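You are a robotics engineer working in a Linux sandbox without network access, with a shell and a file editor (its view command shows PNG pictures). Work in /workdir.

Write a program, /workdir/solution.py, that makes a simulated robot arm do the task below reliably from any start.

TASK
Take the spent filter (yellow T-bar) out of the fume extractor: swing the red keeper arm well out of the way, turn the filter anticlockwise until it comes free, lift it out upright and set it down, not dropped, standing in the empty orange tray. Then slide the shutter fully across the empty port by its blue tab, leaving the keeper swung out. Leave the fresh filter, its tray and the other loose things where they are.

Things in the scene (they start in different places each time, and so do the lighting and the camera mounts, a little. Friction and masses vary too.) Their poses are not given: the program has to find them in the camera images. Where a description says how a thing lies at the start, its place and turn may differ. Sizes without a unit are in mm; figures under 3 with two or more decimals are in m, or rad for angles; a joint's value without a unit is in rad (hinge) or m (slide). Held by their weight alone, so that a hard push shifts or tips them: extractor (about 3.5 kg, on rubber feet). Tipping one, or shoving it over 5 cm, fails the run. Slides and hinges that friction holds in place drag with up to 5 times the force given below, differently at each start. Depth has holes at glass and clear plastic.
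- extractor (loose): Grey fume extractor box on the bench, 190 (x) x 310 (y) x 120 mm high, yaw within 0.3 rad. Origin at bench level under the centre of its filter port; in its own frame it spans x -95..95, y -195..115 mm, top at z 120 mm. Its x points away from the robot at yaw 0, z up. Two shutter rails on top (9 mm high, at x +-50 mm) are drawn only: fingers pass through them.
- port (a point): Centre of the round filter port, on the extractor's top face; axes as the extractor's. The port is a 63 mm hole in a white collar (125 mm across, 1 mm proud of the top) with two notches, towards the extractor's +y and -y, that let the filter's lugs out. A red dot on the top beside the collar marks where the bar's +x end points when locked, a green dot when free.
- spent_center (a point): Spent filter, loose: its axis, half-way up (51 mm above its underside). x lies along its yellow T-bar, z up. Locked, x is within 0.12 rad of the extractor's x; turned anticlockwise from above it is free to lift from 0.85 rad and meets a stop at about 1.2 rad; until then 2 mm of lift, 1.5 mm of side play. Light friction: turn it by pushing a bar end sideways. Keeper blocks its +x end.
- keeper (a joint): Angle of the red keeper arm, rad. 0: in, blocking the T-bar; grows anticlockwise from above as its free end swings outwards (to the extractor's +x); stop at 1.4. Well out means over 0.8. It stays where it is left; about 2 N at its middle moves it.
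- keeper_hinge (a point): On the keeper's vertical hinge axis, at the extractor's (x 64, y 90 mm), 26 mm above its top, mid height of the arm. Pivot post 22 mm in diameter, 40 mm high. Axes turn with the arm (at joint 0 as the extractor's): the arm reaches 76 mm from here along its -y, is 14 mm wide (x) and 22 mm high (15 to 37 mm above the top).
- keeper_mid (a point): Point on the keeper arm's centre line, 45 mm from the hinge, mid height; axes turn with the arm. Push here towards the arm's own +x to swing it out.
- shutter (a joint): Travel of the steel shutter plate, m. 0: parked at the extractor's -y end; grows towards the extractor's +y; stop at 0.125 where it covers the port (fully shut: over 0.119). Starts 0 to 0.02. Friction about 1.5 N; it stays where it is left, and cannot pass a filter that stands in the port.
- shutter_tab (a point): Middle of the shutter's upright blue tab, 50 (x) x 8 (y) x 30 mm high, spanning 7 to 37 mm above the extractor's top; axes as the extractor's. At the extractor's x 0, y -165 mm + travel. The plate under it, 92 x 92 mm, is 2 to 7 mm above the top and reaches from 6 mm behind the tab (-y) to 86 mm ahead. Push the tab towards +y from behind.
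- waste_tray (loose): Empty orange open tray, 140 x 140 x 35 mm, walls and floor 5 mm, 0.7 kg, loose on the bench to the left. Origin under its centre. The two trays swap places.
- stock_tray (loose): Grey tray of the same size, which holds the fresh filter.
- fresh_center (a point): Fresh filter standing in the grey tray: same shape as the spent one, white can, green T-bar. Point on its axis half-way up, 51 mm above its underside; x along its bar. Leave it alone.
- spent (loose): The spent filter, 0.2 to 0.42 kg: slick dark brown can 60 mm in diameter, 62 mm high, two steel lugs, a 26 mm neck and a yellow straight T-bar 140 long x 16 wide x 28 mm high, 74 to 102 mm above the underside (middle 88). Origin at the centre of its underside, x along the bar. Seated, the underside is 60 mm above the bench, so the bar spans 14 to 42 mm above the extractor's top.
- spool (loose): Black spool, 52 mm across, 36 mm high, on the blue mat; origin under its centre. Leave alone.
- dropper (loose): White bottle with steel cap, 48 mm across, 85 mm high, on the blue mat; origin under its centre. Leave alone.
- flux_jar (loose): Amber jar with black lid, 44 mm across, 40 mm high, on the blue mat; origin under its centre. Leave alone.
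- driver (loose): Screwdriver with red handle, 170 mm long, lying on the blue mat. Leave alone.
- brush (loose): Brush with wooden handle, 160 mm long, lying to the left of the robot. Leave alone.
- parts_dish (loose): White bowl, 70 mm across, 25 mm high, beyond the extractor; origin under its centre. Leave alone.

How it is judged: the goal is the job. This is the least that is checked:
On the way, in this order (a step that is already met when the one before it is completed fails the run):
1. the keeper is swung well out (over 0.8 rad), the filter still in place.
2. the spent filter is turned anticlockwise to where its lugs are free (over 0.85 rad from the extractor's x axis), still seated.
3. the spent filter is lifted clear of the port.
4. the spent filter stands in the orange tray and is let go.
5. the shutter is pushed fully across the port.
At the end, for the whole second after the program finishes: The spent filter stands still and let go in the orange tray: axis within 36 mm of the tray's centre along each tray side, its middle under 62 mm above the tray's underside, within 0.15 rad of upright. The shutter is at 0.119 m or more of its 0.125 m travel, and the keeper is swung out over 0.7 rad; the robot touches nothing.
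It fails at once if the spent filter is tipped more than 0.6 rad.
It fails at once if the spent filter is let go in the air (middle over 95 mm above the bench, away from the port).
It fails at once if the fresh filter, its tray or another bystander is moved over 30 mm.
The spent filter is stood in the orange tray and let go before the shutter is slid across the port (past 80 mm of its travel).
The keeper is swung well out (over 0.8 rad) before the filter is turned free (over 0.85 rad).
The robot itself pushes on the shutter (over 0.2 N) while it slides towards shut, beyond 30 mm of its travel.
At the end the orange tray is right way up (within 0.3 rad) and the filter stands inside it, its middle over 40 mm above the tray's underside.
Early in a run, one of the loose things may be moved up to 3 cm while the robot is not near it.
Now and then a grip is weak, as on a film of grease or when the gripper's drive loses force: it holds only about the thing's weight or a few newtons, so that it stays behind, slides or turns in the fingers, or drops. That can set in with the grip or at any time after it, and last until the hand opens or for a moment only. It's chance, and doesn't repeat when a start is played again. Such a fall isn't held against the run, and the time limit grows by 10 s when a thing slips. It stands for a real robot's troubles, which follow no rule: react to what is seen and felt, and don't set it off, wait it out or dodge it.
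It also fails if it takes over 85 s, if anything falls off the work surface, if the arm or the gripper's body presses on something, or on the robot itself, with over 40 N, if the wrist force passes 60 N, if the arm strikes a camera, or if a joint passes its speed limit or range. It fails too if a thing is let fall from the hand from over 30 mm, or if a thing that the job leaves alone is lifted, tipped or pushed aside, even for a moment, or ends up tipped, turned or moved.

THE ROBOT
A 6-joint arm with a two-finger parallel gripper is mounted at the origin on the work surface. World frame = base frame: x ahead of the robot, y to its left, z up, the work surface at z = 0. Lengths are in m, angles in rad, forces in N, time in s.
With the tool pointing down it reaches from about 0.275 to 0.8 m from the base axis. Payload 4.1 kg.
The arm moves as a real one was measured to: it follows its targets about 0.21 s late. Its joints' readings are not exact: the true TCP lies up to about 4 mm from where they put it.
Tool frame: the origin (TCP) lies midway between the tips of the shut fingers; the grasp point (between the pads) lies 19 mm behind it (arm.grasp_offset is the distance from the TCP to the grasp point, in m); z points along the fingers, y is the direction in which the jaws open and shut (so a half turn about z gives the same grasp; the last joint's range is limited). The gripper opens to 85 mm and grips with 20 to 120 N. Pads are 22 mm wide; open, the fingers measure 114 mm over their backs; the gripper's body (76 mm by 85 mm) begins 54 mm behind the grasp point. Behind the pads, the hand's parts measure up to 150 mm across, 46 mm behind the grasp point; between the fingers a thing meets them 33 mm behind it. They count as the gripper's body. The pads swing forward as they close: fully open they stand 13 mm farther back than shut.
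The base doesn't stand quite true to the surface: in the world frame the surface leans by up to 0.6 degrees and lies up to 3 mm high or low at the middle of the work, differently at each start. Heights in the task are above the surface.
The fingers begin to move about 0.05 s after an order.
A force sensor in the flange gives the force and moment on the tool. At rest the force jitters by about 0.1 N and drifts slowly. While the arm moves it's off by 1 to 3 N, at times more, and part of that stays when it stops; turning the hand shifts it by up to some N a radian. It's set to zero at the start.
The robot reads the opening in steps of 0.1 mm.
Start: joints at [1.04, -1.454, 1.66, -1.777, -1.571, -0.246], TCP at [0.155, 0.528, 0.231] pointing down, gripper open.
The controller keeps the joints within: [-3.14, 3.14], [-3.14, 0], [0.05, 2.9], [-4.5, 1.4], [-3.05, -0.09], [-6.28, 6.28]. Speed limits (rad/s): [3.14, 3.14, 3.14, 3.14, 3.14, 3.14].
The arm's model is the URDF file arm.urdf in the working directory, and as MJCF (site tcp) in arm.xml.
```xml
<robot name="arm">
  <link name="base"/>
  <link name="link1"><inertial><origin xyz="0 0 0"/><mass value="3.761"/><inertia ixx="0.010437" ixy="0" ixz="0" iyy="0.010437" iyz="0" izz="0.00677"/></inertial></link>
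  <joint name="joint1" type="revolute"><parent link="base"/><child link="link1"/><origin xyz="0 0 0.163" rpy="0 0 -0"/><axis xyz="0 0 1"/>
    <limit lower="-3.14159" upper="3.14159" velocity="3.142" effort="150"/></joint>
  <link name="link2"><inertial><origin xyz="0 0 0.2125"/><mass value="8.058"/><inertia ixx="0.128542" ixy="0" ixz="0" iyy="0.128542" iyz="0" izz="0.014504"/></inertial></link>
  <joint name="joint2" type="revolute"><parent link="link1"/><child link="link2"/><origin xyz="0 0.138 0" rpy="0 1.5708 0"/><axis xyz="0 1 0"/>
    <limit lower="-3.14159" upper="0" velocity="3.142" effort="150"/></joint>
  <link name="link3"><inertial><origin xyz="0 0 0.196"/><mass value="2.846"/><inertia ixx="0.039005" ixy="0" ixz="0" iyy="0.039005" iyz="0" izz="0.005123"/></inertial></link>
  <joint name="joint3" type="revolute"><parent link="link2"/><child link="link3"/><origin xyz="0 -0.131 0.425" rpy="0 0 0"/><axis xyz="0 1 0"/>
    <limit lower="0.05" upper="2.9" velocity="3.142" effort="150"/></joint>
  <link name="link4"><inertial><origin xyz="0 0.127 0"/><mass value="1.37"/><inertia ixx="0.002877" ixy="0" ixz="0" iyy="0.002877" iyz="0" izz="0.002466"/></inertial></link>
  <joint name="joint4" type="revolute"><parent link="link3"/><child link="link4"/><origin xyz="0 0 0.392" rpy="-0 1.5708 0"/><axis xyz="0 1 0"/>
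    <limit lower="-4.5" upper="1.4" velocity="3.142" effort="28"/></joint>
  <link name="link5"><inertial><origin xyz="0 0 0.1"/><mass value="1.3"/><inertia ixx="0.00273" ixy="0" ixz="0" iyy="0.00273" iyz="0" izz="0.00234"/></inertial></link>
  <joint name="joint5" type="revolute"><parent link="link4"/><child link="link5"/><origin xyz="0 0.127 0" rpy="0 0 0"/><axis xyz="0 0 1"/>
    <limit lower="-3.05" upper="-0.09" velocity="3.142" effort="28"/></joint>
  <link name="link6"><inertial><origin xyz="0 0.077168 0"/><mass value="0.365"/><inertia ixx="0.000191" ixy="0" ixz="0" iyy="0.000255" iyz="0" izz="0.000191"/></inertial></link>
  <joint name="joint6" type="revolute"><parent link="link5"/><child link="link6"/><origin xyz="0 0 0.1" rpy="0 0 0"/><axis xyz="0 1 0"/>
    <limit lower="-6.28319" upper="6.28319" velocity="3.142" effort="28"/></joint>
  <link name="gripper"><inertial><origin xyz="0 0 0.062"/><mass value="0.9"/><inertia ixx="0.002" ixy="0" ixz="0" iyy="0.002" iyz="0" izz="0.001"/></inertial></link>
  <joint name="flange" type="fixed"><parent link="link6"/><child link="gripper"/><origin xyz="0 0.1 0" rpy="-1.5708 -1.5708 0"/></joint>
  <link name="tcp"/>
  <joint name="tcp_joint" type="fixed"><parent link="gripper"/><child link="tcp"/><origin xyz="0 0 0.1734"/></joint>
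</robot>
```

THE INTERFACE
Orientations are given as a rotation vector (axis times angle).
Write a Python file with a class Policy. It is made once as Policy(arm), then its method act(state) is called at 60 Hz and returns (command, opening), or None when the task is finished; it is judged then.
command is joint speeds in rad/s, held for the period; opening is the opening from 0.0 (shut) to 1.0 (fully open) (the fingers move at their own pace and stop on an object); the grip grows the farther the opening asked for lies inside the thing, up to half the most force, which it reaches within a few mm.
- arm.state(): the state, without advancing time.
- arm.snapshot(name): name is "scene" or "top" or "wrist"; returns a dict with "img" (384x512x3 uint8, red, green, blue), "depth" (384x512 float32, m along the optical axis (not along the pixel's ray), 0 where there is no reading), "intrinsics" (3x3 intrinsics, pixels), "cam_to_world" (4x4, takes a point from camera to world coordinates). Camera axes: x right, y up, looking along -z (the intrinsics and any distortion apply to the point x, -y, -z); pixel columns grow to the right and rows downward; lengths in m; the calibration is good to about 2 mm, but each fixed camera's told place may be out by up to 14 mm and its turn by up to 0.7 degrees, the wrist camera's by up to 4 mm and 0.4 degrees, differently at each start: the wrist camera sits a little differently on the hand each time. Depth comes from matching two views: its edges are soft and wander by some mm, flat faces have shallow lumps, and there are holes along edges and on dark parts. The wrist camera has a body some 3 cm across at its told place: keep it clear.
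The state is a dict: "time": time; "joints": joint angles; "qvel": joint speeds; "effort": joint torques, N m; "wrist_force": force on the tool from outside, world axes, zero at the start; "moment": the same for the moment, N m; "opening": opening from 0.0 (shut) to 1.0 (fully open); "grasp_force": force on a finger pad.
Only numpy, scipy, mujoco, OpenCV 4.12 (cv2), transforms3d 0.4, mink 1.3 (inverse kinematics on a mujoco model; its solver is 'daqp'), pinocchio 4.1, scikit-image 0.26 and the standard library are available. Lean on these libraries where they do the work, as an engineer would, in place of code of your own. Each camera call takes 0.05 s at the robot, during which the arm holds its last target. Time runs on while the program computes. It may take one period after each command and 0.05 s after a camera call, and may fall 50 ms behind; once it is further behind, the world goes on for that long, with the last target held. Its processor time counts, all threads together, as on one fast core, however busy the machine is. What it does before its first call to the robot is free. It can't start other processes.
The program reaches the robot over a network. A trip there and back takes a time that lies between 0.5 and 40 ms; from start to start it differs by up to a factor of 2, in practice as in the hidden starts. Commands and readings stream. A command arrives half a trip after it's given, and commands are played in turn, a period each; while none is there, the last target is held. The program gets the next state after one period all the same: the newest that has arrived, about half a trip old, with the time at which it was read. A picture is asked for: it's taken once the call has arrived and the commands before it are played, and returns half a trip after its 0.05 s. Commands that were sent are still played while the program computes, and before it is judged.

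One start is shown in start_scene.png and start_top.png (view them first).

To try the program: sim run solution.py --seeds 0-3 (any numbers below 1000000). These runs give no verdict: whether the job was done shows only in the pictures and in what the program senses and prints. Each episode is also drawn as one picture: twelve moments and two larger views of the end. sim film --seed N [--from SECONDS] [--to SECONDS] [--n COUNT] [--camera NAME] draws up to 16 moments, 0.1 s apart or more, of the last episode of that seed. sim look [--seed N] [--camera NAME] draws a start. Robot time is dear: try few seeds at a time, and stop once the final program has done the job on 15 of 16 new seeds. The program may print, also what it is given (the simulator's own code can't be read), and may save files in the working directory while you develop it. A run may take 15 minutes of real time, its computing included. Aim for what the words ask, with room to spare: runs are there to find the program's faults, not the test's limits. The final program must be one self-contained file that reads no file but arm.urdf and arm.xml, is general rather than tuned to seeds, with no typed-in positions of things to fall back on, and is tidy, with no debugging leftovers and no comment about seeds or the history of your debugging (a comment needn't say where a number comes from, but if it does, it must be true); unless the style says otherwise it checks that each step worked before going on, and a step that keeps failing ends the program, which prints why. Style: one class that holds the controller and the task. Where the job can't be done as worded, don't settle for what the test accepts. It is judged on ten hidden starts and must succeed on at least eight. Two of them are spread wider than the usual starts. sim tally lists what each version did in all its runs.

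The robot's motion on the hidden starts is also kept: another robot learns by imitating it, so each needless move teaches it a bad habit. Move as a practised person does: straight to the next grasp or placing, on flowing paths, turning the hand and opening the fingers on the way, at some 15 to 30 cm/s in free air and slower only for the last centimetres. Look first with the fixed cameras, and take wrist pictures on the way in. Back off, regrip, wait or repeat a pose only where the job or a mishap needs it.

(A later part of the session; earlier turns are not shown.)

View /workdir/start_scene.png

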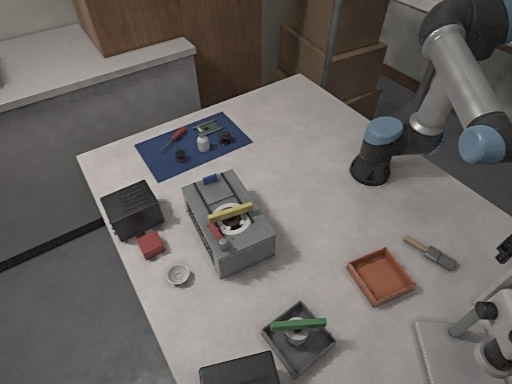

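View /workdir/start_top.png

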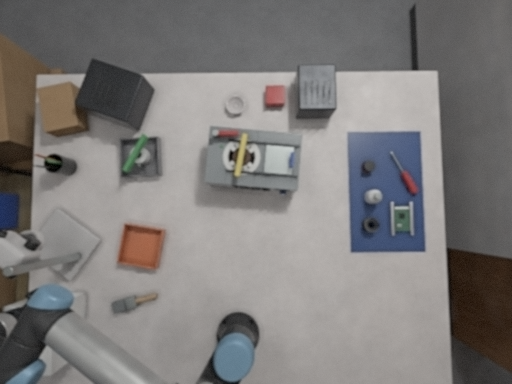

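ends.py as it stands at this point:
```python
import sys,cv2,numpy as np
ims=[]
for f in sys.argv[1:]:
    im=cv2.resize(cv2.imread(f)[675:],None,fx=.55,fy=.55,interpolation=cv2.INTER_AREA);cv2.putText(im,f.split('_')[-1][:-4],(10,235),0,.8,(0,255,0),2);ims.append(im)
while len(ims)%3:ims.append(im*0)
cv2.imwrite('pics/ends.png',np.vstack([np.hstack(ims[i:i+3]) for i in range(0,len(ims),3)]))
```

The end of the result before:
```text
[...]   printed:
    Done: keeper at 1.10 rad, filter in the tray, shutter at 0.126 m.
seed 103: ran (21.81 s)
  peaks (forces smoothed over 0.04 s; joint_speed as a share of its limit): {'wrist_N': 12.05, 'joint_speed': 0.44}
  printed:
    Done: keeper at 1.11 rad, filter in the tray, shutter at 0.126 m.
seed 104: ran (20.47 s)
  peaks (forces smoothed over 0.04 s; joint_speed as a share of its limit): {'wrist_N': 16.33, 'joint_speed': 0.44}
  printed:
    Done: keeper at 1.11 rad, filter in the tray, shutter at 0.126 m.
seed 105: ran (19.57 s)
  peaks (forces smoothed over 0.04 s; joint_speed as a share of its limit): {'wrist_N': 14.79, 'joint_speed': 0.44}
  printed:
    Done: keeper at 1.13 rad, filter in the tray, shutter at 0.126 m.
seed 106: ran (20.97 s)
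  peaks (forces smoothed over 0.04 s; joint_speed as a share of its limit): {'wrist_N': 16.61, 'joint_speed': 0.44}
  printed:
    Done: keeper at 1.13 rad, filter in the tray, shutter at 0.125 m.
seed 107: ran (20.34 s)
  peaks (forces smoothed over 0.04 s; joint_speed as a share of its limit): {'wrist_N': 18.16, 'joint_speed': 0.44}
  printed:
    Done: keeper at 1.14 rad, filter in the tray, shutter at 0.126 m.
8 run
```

```bash
cd /workdir; sim run solution.py --seeds 108-115 | grep -v drawn; python ends.py $(ls pics/film_*_1[01][0-9].png | sort -t_ -k3); sim tally solution.py
```

View /workdir/pics/ends.png

```text
seed 108: ran (20.12 s)
  peaks (forces smoothed over 0.04 s; joint_speed as a share of its limit): {'wrist_N': 14.48, 'joint_speed': 0.44}
  printed:
    Done: keeper at 1.10 rad, filter in the tray, shutter at 0.125 m.
seed 109: ran (25.46 s)
  peaks (forces smoothed over 0.04 s; joint_speed as a share of its limit): {'wrist_N': 11.89, 'joint_speed': 0.44}
  printed:
    The grip has weakened during the turn.
    The filter has slipped out of the fingers.
    Done: keeper at 1.11 rad, filter in the tray, shutter at 0.126 m.
seed 110: ran (20.64 s)
  peaks (forces smoothed over 0.04 s; joint_speed as a share of its limit): {'wrist_N': 13.05, 'joint_speed': 0.44}
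  printed:
    Done: keeper at 1.12 rad, filter in the tray, shutter at 0.126 m.
seed 111: ran (29.06 s)
  peaks (forces smoothed over 0.04 s; joint_speed as a share of its limit): {'wrist_N': 23.62, 'joint_speed': 0.44}
  printed:
    Done: keeper at 1.10 rad, filter in the tray, shutter at 0.135 m.
seed 112: ran (19.67 s)
  peaks (forces smoothed over 0.04 s; joint_speed as a share of its limit): {'wrist_N': 13.84, 'joint_speed': 0.44}
  printed:
    Done: keeper at 1.12 rad, filter in the tray, shutter at 0.127 m.
seed 113: ran (19.77 s)
  peaks (forces smoothed over 0.04 s; joint_speed as a share of its limit): {'wrist_N': 17.79, 'joint_speed': 0.44}
  printed:
    Done: keeper at 1.09 rad, filter in the tray, shutter at 0.126 m.
seed 114: ran (20.49 s)
  peaks (forces smoothed over 0.04 s; joint_speed as a share of its limit): {'wrist_N': 11.59, 'joint_speed': 0.44}
  printed:
    Done: keeper at 1.12 rad, filter in the tray, shutter at 0.126 m.
seed 115: ran (20.03 s)
  peaks (forces smoothed over 0.04 s; joint_speed as a share of its limit): {'wrist_N': 15.38, 'joint_speed': 0.44}
  printed:
    Done: keeper at 1.11 rad, filter in the tray, shutter at 0.126 m.
8 run
versions 1-3: 12 runs
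version 4, dev.py: 6 runs, on seeds 3-8; peak wrist force 18 N, highest fall 0 mm, largest shift of a thing to be left alone 0 mm
version 5, fc.py: 1 runs, on seeds 5; peak wrist force 68 N, highest fall 151 mm, largest shift of a thing to be left alone 4 mm
version 6, fb.py: 1 runs, on seeds 7; peak wrist force 11 N, highest fall 128 mm, largest shift of a thing to be left alone 0 mm
version 7, fa.py: 1 runs, on seeds 3; peak wrist force 16 N, highest fall 0 mm, largest shift of a thing to be left alone 0 mm
version 8, fb.py: 1 runs, on seeds 10; peak wrist force 60 N, highest fall 16 mm, largest shift of a thing to be left alone 0 mm
version 9, fc.py: 1 runs, on seeds 5; peak wrist force 11 N, highest fall 34 mm, largest shift of a thing to be left alone 0 mm
version 10, fd.py: 1 runs, on seeds 11; peak wrist force 11 N, highest fall 18 mm, largest shift of a thing to be left alone 0 mm
version 11, fa.py: 1 runs, on seeds 9; peak wrist force 16 N, highest fall 25 mm, largest shift of a thing to be left alone 0 mm
version 12, fc.py: 1 runs, on seeds 12; peak wrist force 9 N, highest fall 57 mm, largest shift of a thing to be left alone 0 mm
version 13, fb.py: 1 runs, on seeds 10; peak wrist force 53 N, highest fall 15 mm, largest shift of a thing to be left alone 0 mm
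version 14, dev.py: 1 runs, on seeds 11; peak wrist force 17 N, highest fall 0 mm, largest shift of a thing to be left alone 0 mm
version 15, solution.py as it stands: 16 runs, on seeds 100-115; peak wrist force 24 N, highest fall 0 mm, largest shift of a thing to be left alone 0 mm
```

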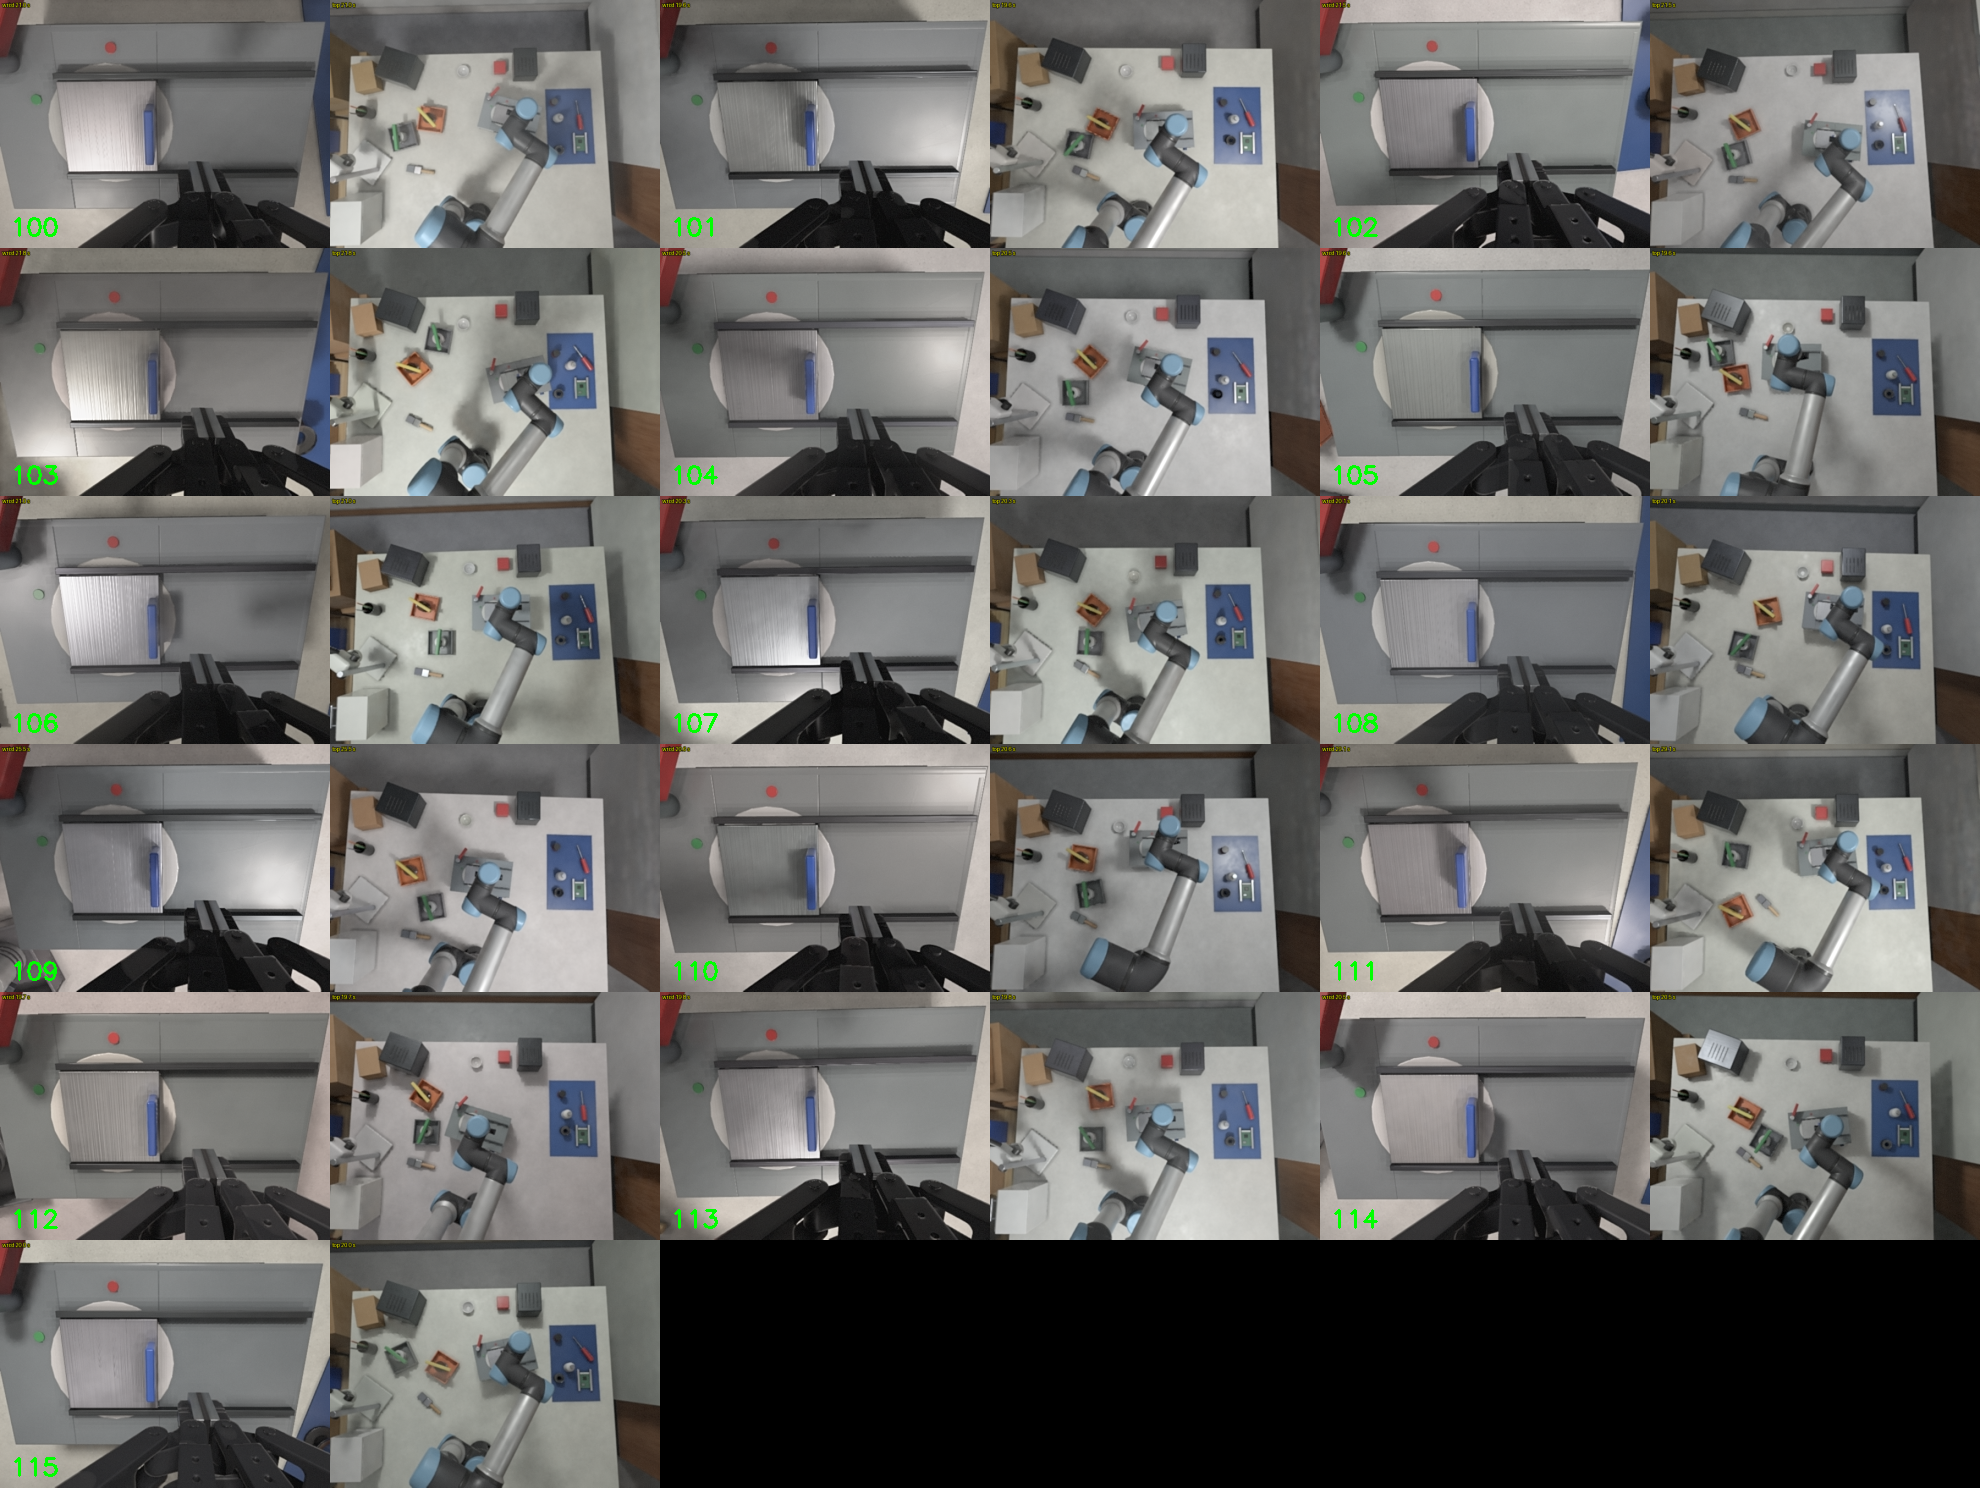

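```bash
cd /workdir; sim film --seed 109 --from 6.5 --to 18.5 --n 16 --camera wrist; cp $(ls -t pics/part* | head -1) pics/p.png; cat solution.py hooks.py > dev.py; sim run dev.py --seeds 111 | tee o.txt; python show.py $(grep -o 'data/run.*pkl' o.txt) 5 15.3 21.5
```

View /workdir/pics/p.png

```text
picture: /workdir/pics/part_5_109.png
seed 111: ran (29.06 s)
  peaks (forces smoothed over 0.04 s; joint_speed as a share of its limit): {'wrist_N': 23.62, 'joint_speed': 0.44}
  printed:
    data/run_1799219333541852020.pkl
    hang 79.1
    Done: keeper at 1.10 rad, filter in the tray, shutter at 0.135 m.
    port [ 0.5745 -0.1309  0.1171  0.0837] tray [ 0.2908  0.3518  0.0289 -1.1245] bar [0.2933 0.3551 0.1023 1.124 ] mount [-0.7  0.9 -1. ]
seed 111 drawn, picture: /workdir/pics/film_45_111.png
1 run
15.30 [-118.2  150.2   72.9] [-140.5  218.3   73.9]  0.60 [  -1.5   -1.5   -0.3]  0.00 op  0.0 g  0.0 shut_port/go/until
15.38 [-110.5  128.2   72.6] [-132.8  196.3   73.7]  0.57 [  -0.8   -0.2   -0.0] -0.00 op  0.0 g  0.0 shut_port/go/until
15.47 [-102.8  106.2   72.2] [-125.2  174.3   73.4]  0.54 [  -2.0   -0.9   -0.2] -0.01 op  0.0 g  0.0 shut_port/go/until
15.55 [ -95.1   84.2   71.9] [-117.5  152.3   73.1]  0.50 [  -4.0   -2.3    0.4]  0.00 op  0.0 g  0.0 shut_port/go/until
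15.63 [ -87.4   62.2   71.6] [-109.8  130.3   72.8]  0.47 [  -1.8   -4.5    0.1] -0.00 op  0.0 g  0.0 shut_port/go/until
15.72 [ -79.7   40.1   71.3] [-102.1  108.2   72.6]  0.44 [  -0.1   -0.6    1.6] -0.00 op  0.0 g  0.0 shut_port/go/until
15.80 [ -72.0   18.1   71.0] [ -94.5   86.2   72.3]  0.41 [  -0.2   -1.9   -0.5] -0.01 op  0.0 g  0.0 shut_port/go/until
15.88 [ -64.3   -3.9   70.7] [ -86.8   64.2   72.0]  0.37 [  -1.9   -0.5    1.4] -0.01 op  0.0 g  0.0 shut_port/go/until
15.97 [ -56.6  -25.9   70.3] [ -79.1   42.1   71.8]  0.34 [  -1.0   -1.6    0.9] -0.00 op  0.0 g  0.0 shut_port/go/until
16.05 [ -48.9  -47.9   70.0] [ -71.4   20.1   71.5]  0.31 [  -2.3   -0.3    0.1] -0.00 op  0.0 g  0.0 shut_port/go/until
16.13 [ -41.1  -70.0   69.7] [ -63.7   -2.0   71.2]  0.28 [  -1.8   -1.2    1.5] -0.01 op  0.0 g  0.0 shut_port/go/until
16.22 [ -33.4  -92.0   69.4] [ -56.0  -24.1   70.9]  0.24 [  -1.4   -1.0   -0.0] -0.00 op  0.0 g  0.0 shut_port/go/until
16.30 [ -25.7 -114.0   69.1] [ -48.4  -46.1   70.6]  0.21 [  -1.1   -3.1    2.1] -0.00 op  0.0 g  0.0 shut_port/go/until
16.38 [ -18.0 -136.0   68.7] [ -40.7  -68.2   70.3]  0.18 [  -0.8   -3.4    1.1] -0.00 op  0.0 g  0.0 shut_port/go/until
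16.47 [ -10.5 -157.6   68.4] [ -33.0  -90.3   70.0]  0.14 [  -3.0   -2.6   -0.0] -0.01 op  0.0 g  0.0 shut_port/within/until
16.55 [  -4.4 -174.9   68.2] [ -25.3 -112.4   69.8]  0.11 [  -3.1   -1.5    1.9] -0.00 op  0.0 g  0.0 shut_port/within/until
16.71 [  -1.0 -184.7   66.9] [ -11.8 -151.5   69.1]  0.05 [  -1.4   -2.3    0.7] -0.01 op  0.0 g  0.0 shut_port/go/until
16.79 [  -0.0 -187.9   59.0] [  -7.5 -164.8   68.5]  0.03 [  -1.5   -2.6    1.1] -0.01 op  0.0 g  0.0 shut_port/go/until
16.88 [  -0.0 -188.5   49.1] [  -4.3 -174.5   67.4]  0.02 [  -1.8   -2.5   -0.6] -0.00 op  0.0 g  0.0 shut_port/go/until
16.96 [  -0.0 -189.1   39.5] [  -2.1 -181.2   63.5]  0.01 [  -1.5   -2.6    0.4]  0.00 op  0.0 g  0.0 shut_port/go/until
17.04 [   0.0 -189.9   27.1] [  -1.0 -185.0   56.7]  0.00 [  -2.2   -2.0    1.1] -0.00 op  0.0 g  0.0 shut_port/until
17.12 [   0.0 -190.0   19.1] [  -0.4 -187.2   48.3]  0.00 [  -2.3   -1.8    1.3] -0.00 op  0.0 g  0.0 shut_port/go/until
17.21 [   0.0 -184.7   18.0] [  -0.1 -188.6   38.3]  0.00 [  -1.3   -3.0    1.6] -0.00 op  0.0 g  0.0 shut_port/go/until
17.29 [   0.0 -176.4   18.0] [  -0.1 -189.0   29.2]  0.00 [  -2.4   -3.3   -1.3] -0.00 op  0.0 g  0.0 shut_port/go/until
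17.38 [  -0.0 -168.1   18.0] [  -0.1 -186.9   23.5]  0.00 [  -2.3   -3.0    0.2] -0.00 op  0.0 g  0.0 shut_port/go/until
17.46 [   0.0 -159.7   18.0] [  -0.1 -182.0   20.6] -0.00 [  -1.8   -3.1   -0.3] -0.00 op  0.0 g  0.0 shut_port/go/until
17.54 [   0.0 -151.4   18.0] [   0.0 -175.7   19.3] -0.00 [  -2.7   -9.9    3.5]  0.02 op -0.0 g  3.6 shut_port/go/until
17.62 [   0.0 -143.1   18.0] [  -0.0 -168.8   19.2] -0.00 [  -4.5  -10.2    5.7]  0.04 op -0.0 g  3.7 shut_port/go/until
17.71 [   0.0 -134.7   18.0] [  -0.0 -161.0   19.1] -0.00 [  -4.7   -9.8    6.6]  0.05 op -0.0 g  3.7 shut_port/go/until
17.79 [   0.0 -126.4   18.0] [  -0.0 -152.9   19.0] -0.00 [  -5.3  -11.0    7.0]  0.05 op -0.0 g  3.7 shut_port/go/until
17.88 [   0.0 -118.1   18.0] [  -0.0 -144.6   18.9] -0.00 [  -5.6   -9.4    6.6]  0.06 op -0.0 g  3.7 shut_port/go/until
17.96 [  -0.0 -109.7   18.0] [  -0.1 -136.3   18.8] -0.00 [  -5.7  -11.0    5.9]  0.06 op -0.0 g  3.7 shut_port/go/until
18.04 [   0.0 -101.4   18.0] [  -0.1 -128.0   18.7] -0.00 [  -6.5  -10.7    5.3]  0.07 op -0.0 g  3.7 shut_port/go/until
18.12 [   0.0  -93.1   18.0] [  -0.1 -119.6   18.7] -0.00 [  -7.6  -11.5    5.4]  0.08 op -0.0 g  3.7 shut_port/go/until
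18.21 [   0.0  -84.7   18.0] [  -0.2 -111.3   18.6] -0.00 [  -7.3   -9.9    4.4]  0.08 op -0.0 g  3.7 shut_port/go/until
18.29 [  -0.0  -76.5   18.0] [  -0.2 -103.0   18.6] -0.00 [  -7.8  -10.6    3.7]  0.08 op -0.0 g  3.6 shut_port/touch/until
18.38 [  -0.0  -71.3   18.0] [  -0.2  -94.6   18.5] -0.00 [  -8.4  -10.3    4.2]  0.08 op -0.0 g  3.6 shut_port/touch/until
18.46 [   0.0  -68.8   18.0] [  -0.3  -86.5   18.4] -0.00 [  -7.5  -10.4    3.8]  0.08 op -0.0 g  3.6 shut_port/touch/until
18.54 [   0.0  -66.3   18.0] [  -0.3  -79.7   18.4] -0.00 [  -7.6   -9.5    4.2]  0.10 op -0.0 g  3.6 shut_port/touch/until
18.62 [   0.0  -63.8   18.0] [  -0.3  -74.7   18.4] -0.00 [  -7.9   -9.5    3.9]  0.09 op -0.0 g  3.6 shut_port/touch/until
18.71 [   0.0  -61.3   18.0] [  -0.3  -71.0   18.4] -0.00 [  -7.2   -9.6    3.9]  0.09 op -0.0 g  3.6 shut_port/touch/until
18.79 [   0.0  -59.4   18.0] [  -0.4  -67.9   18.4] -0.00 [  -8.4   -9.8    3.9]  0.09 op -0.0 g  3.6 shut_port/touch/until
18.88 [  -0.0  -58.6   18.0] [  -0.4  -65.2   18.4] -0.00 [  -7.7   -9.7    3.7]  0.09 op -0.0 g  3.6 shut_port/touch/until
18.96 [   0.0  -57.8   18.0] [  -0.4  -62.9   18.4] -0.00 [  -7.2   -9.9    3.2]  0.09 op -0.0 g  3.6 shut_port/touch/until
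19.04 [   0.0  -56.9   18.0] [  -0.4  -61.3   18.3] -0.00 [  -7.9  -10.4    4.0]  0.10 op -0.0 g  3.5 shut_port/touch/until
19.12 [  -0.0  -56.1   18.0] [  -0.4  -60.0   18.3] -0.00 [  -7.8   -9.9    4.0]  0.10 op -0.0 g  3.5 shut_port/touch/until
19.21 [   0.0  -55.3   18.0] [  -0.4  -59.0   18.3] -0.00 [  -7.7  -10.4    4.0]  0.10 op -0.0 g  3.5 shut_port/touch/until
19.29 [   0.0  -54.4   18.0] [  -0.4  -58.0   18.3] -0.00 [  -8.1  -10.2    3.9]  0.09 op -0.0 g  3.5 shut_port/touch/until
19.38 [  -0.0  -53.6   18.0] [  -0.4  -57.2   18.3] -0.00 [  -7.8  -10.1    4.0]  0.10 op -0.0 g  3.5 shut_port/touch/until
19.46 [   0.0  -52.8   18.0] [  -0.4  -56.3   18.3] -0.00 [  -8.1  -10.1    4.2]  0.10 op -0.0 g  3.5 shut_port/touch/until
19.54 [   0.0  -51.9   18.0] [  -0.4  -55.9   18.4] -0.00 [  -7.0  -15.3    2.8]  0.08 op -0.0 g  6.1 shut_port/touch/until
19.62 [   0.0  -51.1   18.0] [  -0.3  -55.1   18.4] -0.00 [  -4.3  -14.1    1.3]  0.05 op -0.0 g  5.9 shut_port/touch/until
19.71 [   0.0  -50.3   18.0] [  -0.2  -54.3   18.4] -0.00 [  -3.7  -14.3    1.3]  0.02 op -0.0 g  5.9 shut_port/touch/until
19.79 [  -0.0  -49.4   18.0] [  -0.1  -53.4   18.4] -0.00 [  -3.0  -14.5    0.7]  0.02 op -0.0 g  5.9 shut_port/touch/until
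19.88 [   0.0  -48.6   18.0] [  -0.1  -52.6   18.4] -0.00 [  -2.8  -14.4    1.1]  0.02 op -0.0 g  5.9 shut_port/touch/until
19.96 [   0.0  -47.8   18.0] [  -0.1  -51.7   18.4] -0.00 [  -1.8  -14.7    0.9]  0.01 op -0.0 g  5.9 shut_port/touch/until
20.04 [  -0.0  -46.9   18.0] [  -0.1  -50.9   18.4] -0.00 [  -1.2  -14.8    0.5]  0.01 op -0.0 g  5.9 shut_port/touch/until
20.12 [  -0.0  -46.1   18.0] [  -0.1  -50.1   18.4] -0.00 [  -1.6  -14.9    0.9]  0.01 op -0.0 g  5.9 shut_port/touch/until
20.21 [   0.0  -45.5   18.0] [  -0.1  -49.2   18.4] -0.00 [  -1.8  -14.7    0.3]  0.00 op -0.0 g  5.9 shut_port/touch/until
20.29 [   0.0  -45.5   18.0] [  -0.1  -48.4   18.4] -0.00 [  -2.3  -14.7    0.4]  0.01 op -0.0 g  5.8 shut_port/touch/until
20.38 [   0.0  -45.5   18.0] [  -0.1  -47.7   18.4] -0.00 [  -2.4  -15.0    0.2]  0.00 op -0.0 g  5.8 shut_port/touch/until
20.46 [   0.0  -45.5   18.0] [  -0.1  -47.3   18.4] -0.00 [  -2.0  -14.8    0.5]  0.01 op -0.0 g  5.8 shut_port/touch/until
20.54 [   0.0  -45.5   18.0] [  -0.1  -47.1   18.4] -0.00 [  -1.5  -14.8    0.4]  0.01 op -0.0 g  5.8 shut_port/touch/until
20.62 [   0.0  -45.5   18.0] [  -0.1  -47.0   18.4] -0.00 [  -1.9  -14.8    0.8]  0.01 op -0.0 g  5.8 shut_port/touch/until
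20.71 [   0.0  -45.5   18.0] [  -0.1  -47.0   18.4] -0.00 [  -1.9  -14.7    0.1]  0.00 op -0.0 g  5.8 shut_port/touch/until
20.79 [   0.0  -45.5   18.0] [  -0.1  -46.9   18.4] -0.00 [  -2.0  -14.8    0.5]  0.01 op -0.0 g  5.8 shut_port/touch/until
20.88 [   0.0  -45.5   18.0] [  -0.1  -46.9   18.4] -0.00 [  -1.9  -14.5    0.5]  0.01 op -0.0 g  5.8 shut_port/touch/until
20.96 [   0.0  -45.5   18.0] [  -0.1  -46.9   18.4] -0.00 [  -1.8  -14.8    0.5]  0.01 op -0.0 g  5.8 shut_port/touch/until
21.04 [   0.0  -45.5   18.0] [  -0.1  -46.9   18.4] -0.00 [  -1.8  -15.0    0.3]  0.01 op -0.0 g  5.8 shut_port/touch/until
21.12 [   0.0  -45.5   18.0] [  -0.1  -46.9   18.4] -0.00 [  -2.0  -14.9    0.7]  0.01 op -0.0 g  5.8 shut_port/touch/until
21.21 [   0.0  -45.5   18.0] [  -0.1  -46.9   18.4] -0.00 [  -2.4  -15.2    0.6]  0.01 op -0.0 g  5.8 shut_port/touch/until
21.29 [   0.0  -45.5   18.0] [  -0.1  -46.9   18.4] -0.00 [  -1.8  -14.8    0.6]  0.01 op -0.0 g  5.8 shut_port/touch/until
21.38 [   0.0  -45.5   18.0] [  -0.1  -46.9   18.4] -0.00 [  -1.8  -15.1    0.5]  0.01 op -0.0 g  5.8 shut_port/touch/until
21.46 [   0.0  -45.5   18.0] [  -0.1  -46.9   18.4] -0.00 [  -1.7  -14.8    0.3]  0.00 op -0.0 g  5.8 shut_port/touch/until
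cpu [(0.0, 0.173), (3.4, 0.062), (5.7, 0.079), (10.9, 0.05), (11.8, 0.029), (13.7, 0.04), (16.6, 0.064), (27.7, 0.031)]
0.00 (0.14, 0.016, 0.028) [   7.6  -16.3   31.7] 0.037
0.00 (0.14, 0.14, 0.035) [-211.5  482.6  -95.3] -1.233
3.41 (0.14, 0.016, 0.028) [   0.9    0.2   42.0] 0.052
3.41 (0.065, 0.014, 0.022) [  67.7   48.4   37.0] -1.536
5.69 (0.14, 0.016, 0.028) [   0.0    0.0   41.9] 0.060
5.69 (0.065, 0.014, 0.022) [ 104.2   72.8   37.0] -0.474
10.86 (0.14, 0.14, 0.035) [-242.4  504.7  -85.0] -1.208
13.72 (0.14, 0.016, 0.028) [-239.6  507.8  -14.8] 1.040
16.58 (0.19, 0.31, 0.001) [   3.0  -39.8    0.0] 0.016
```

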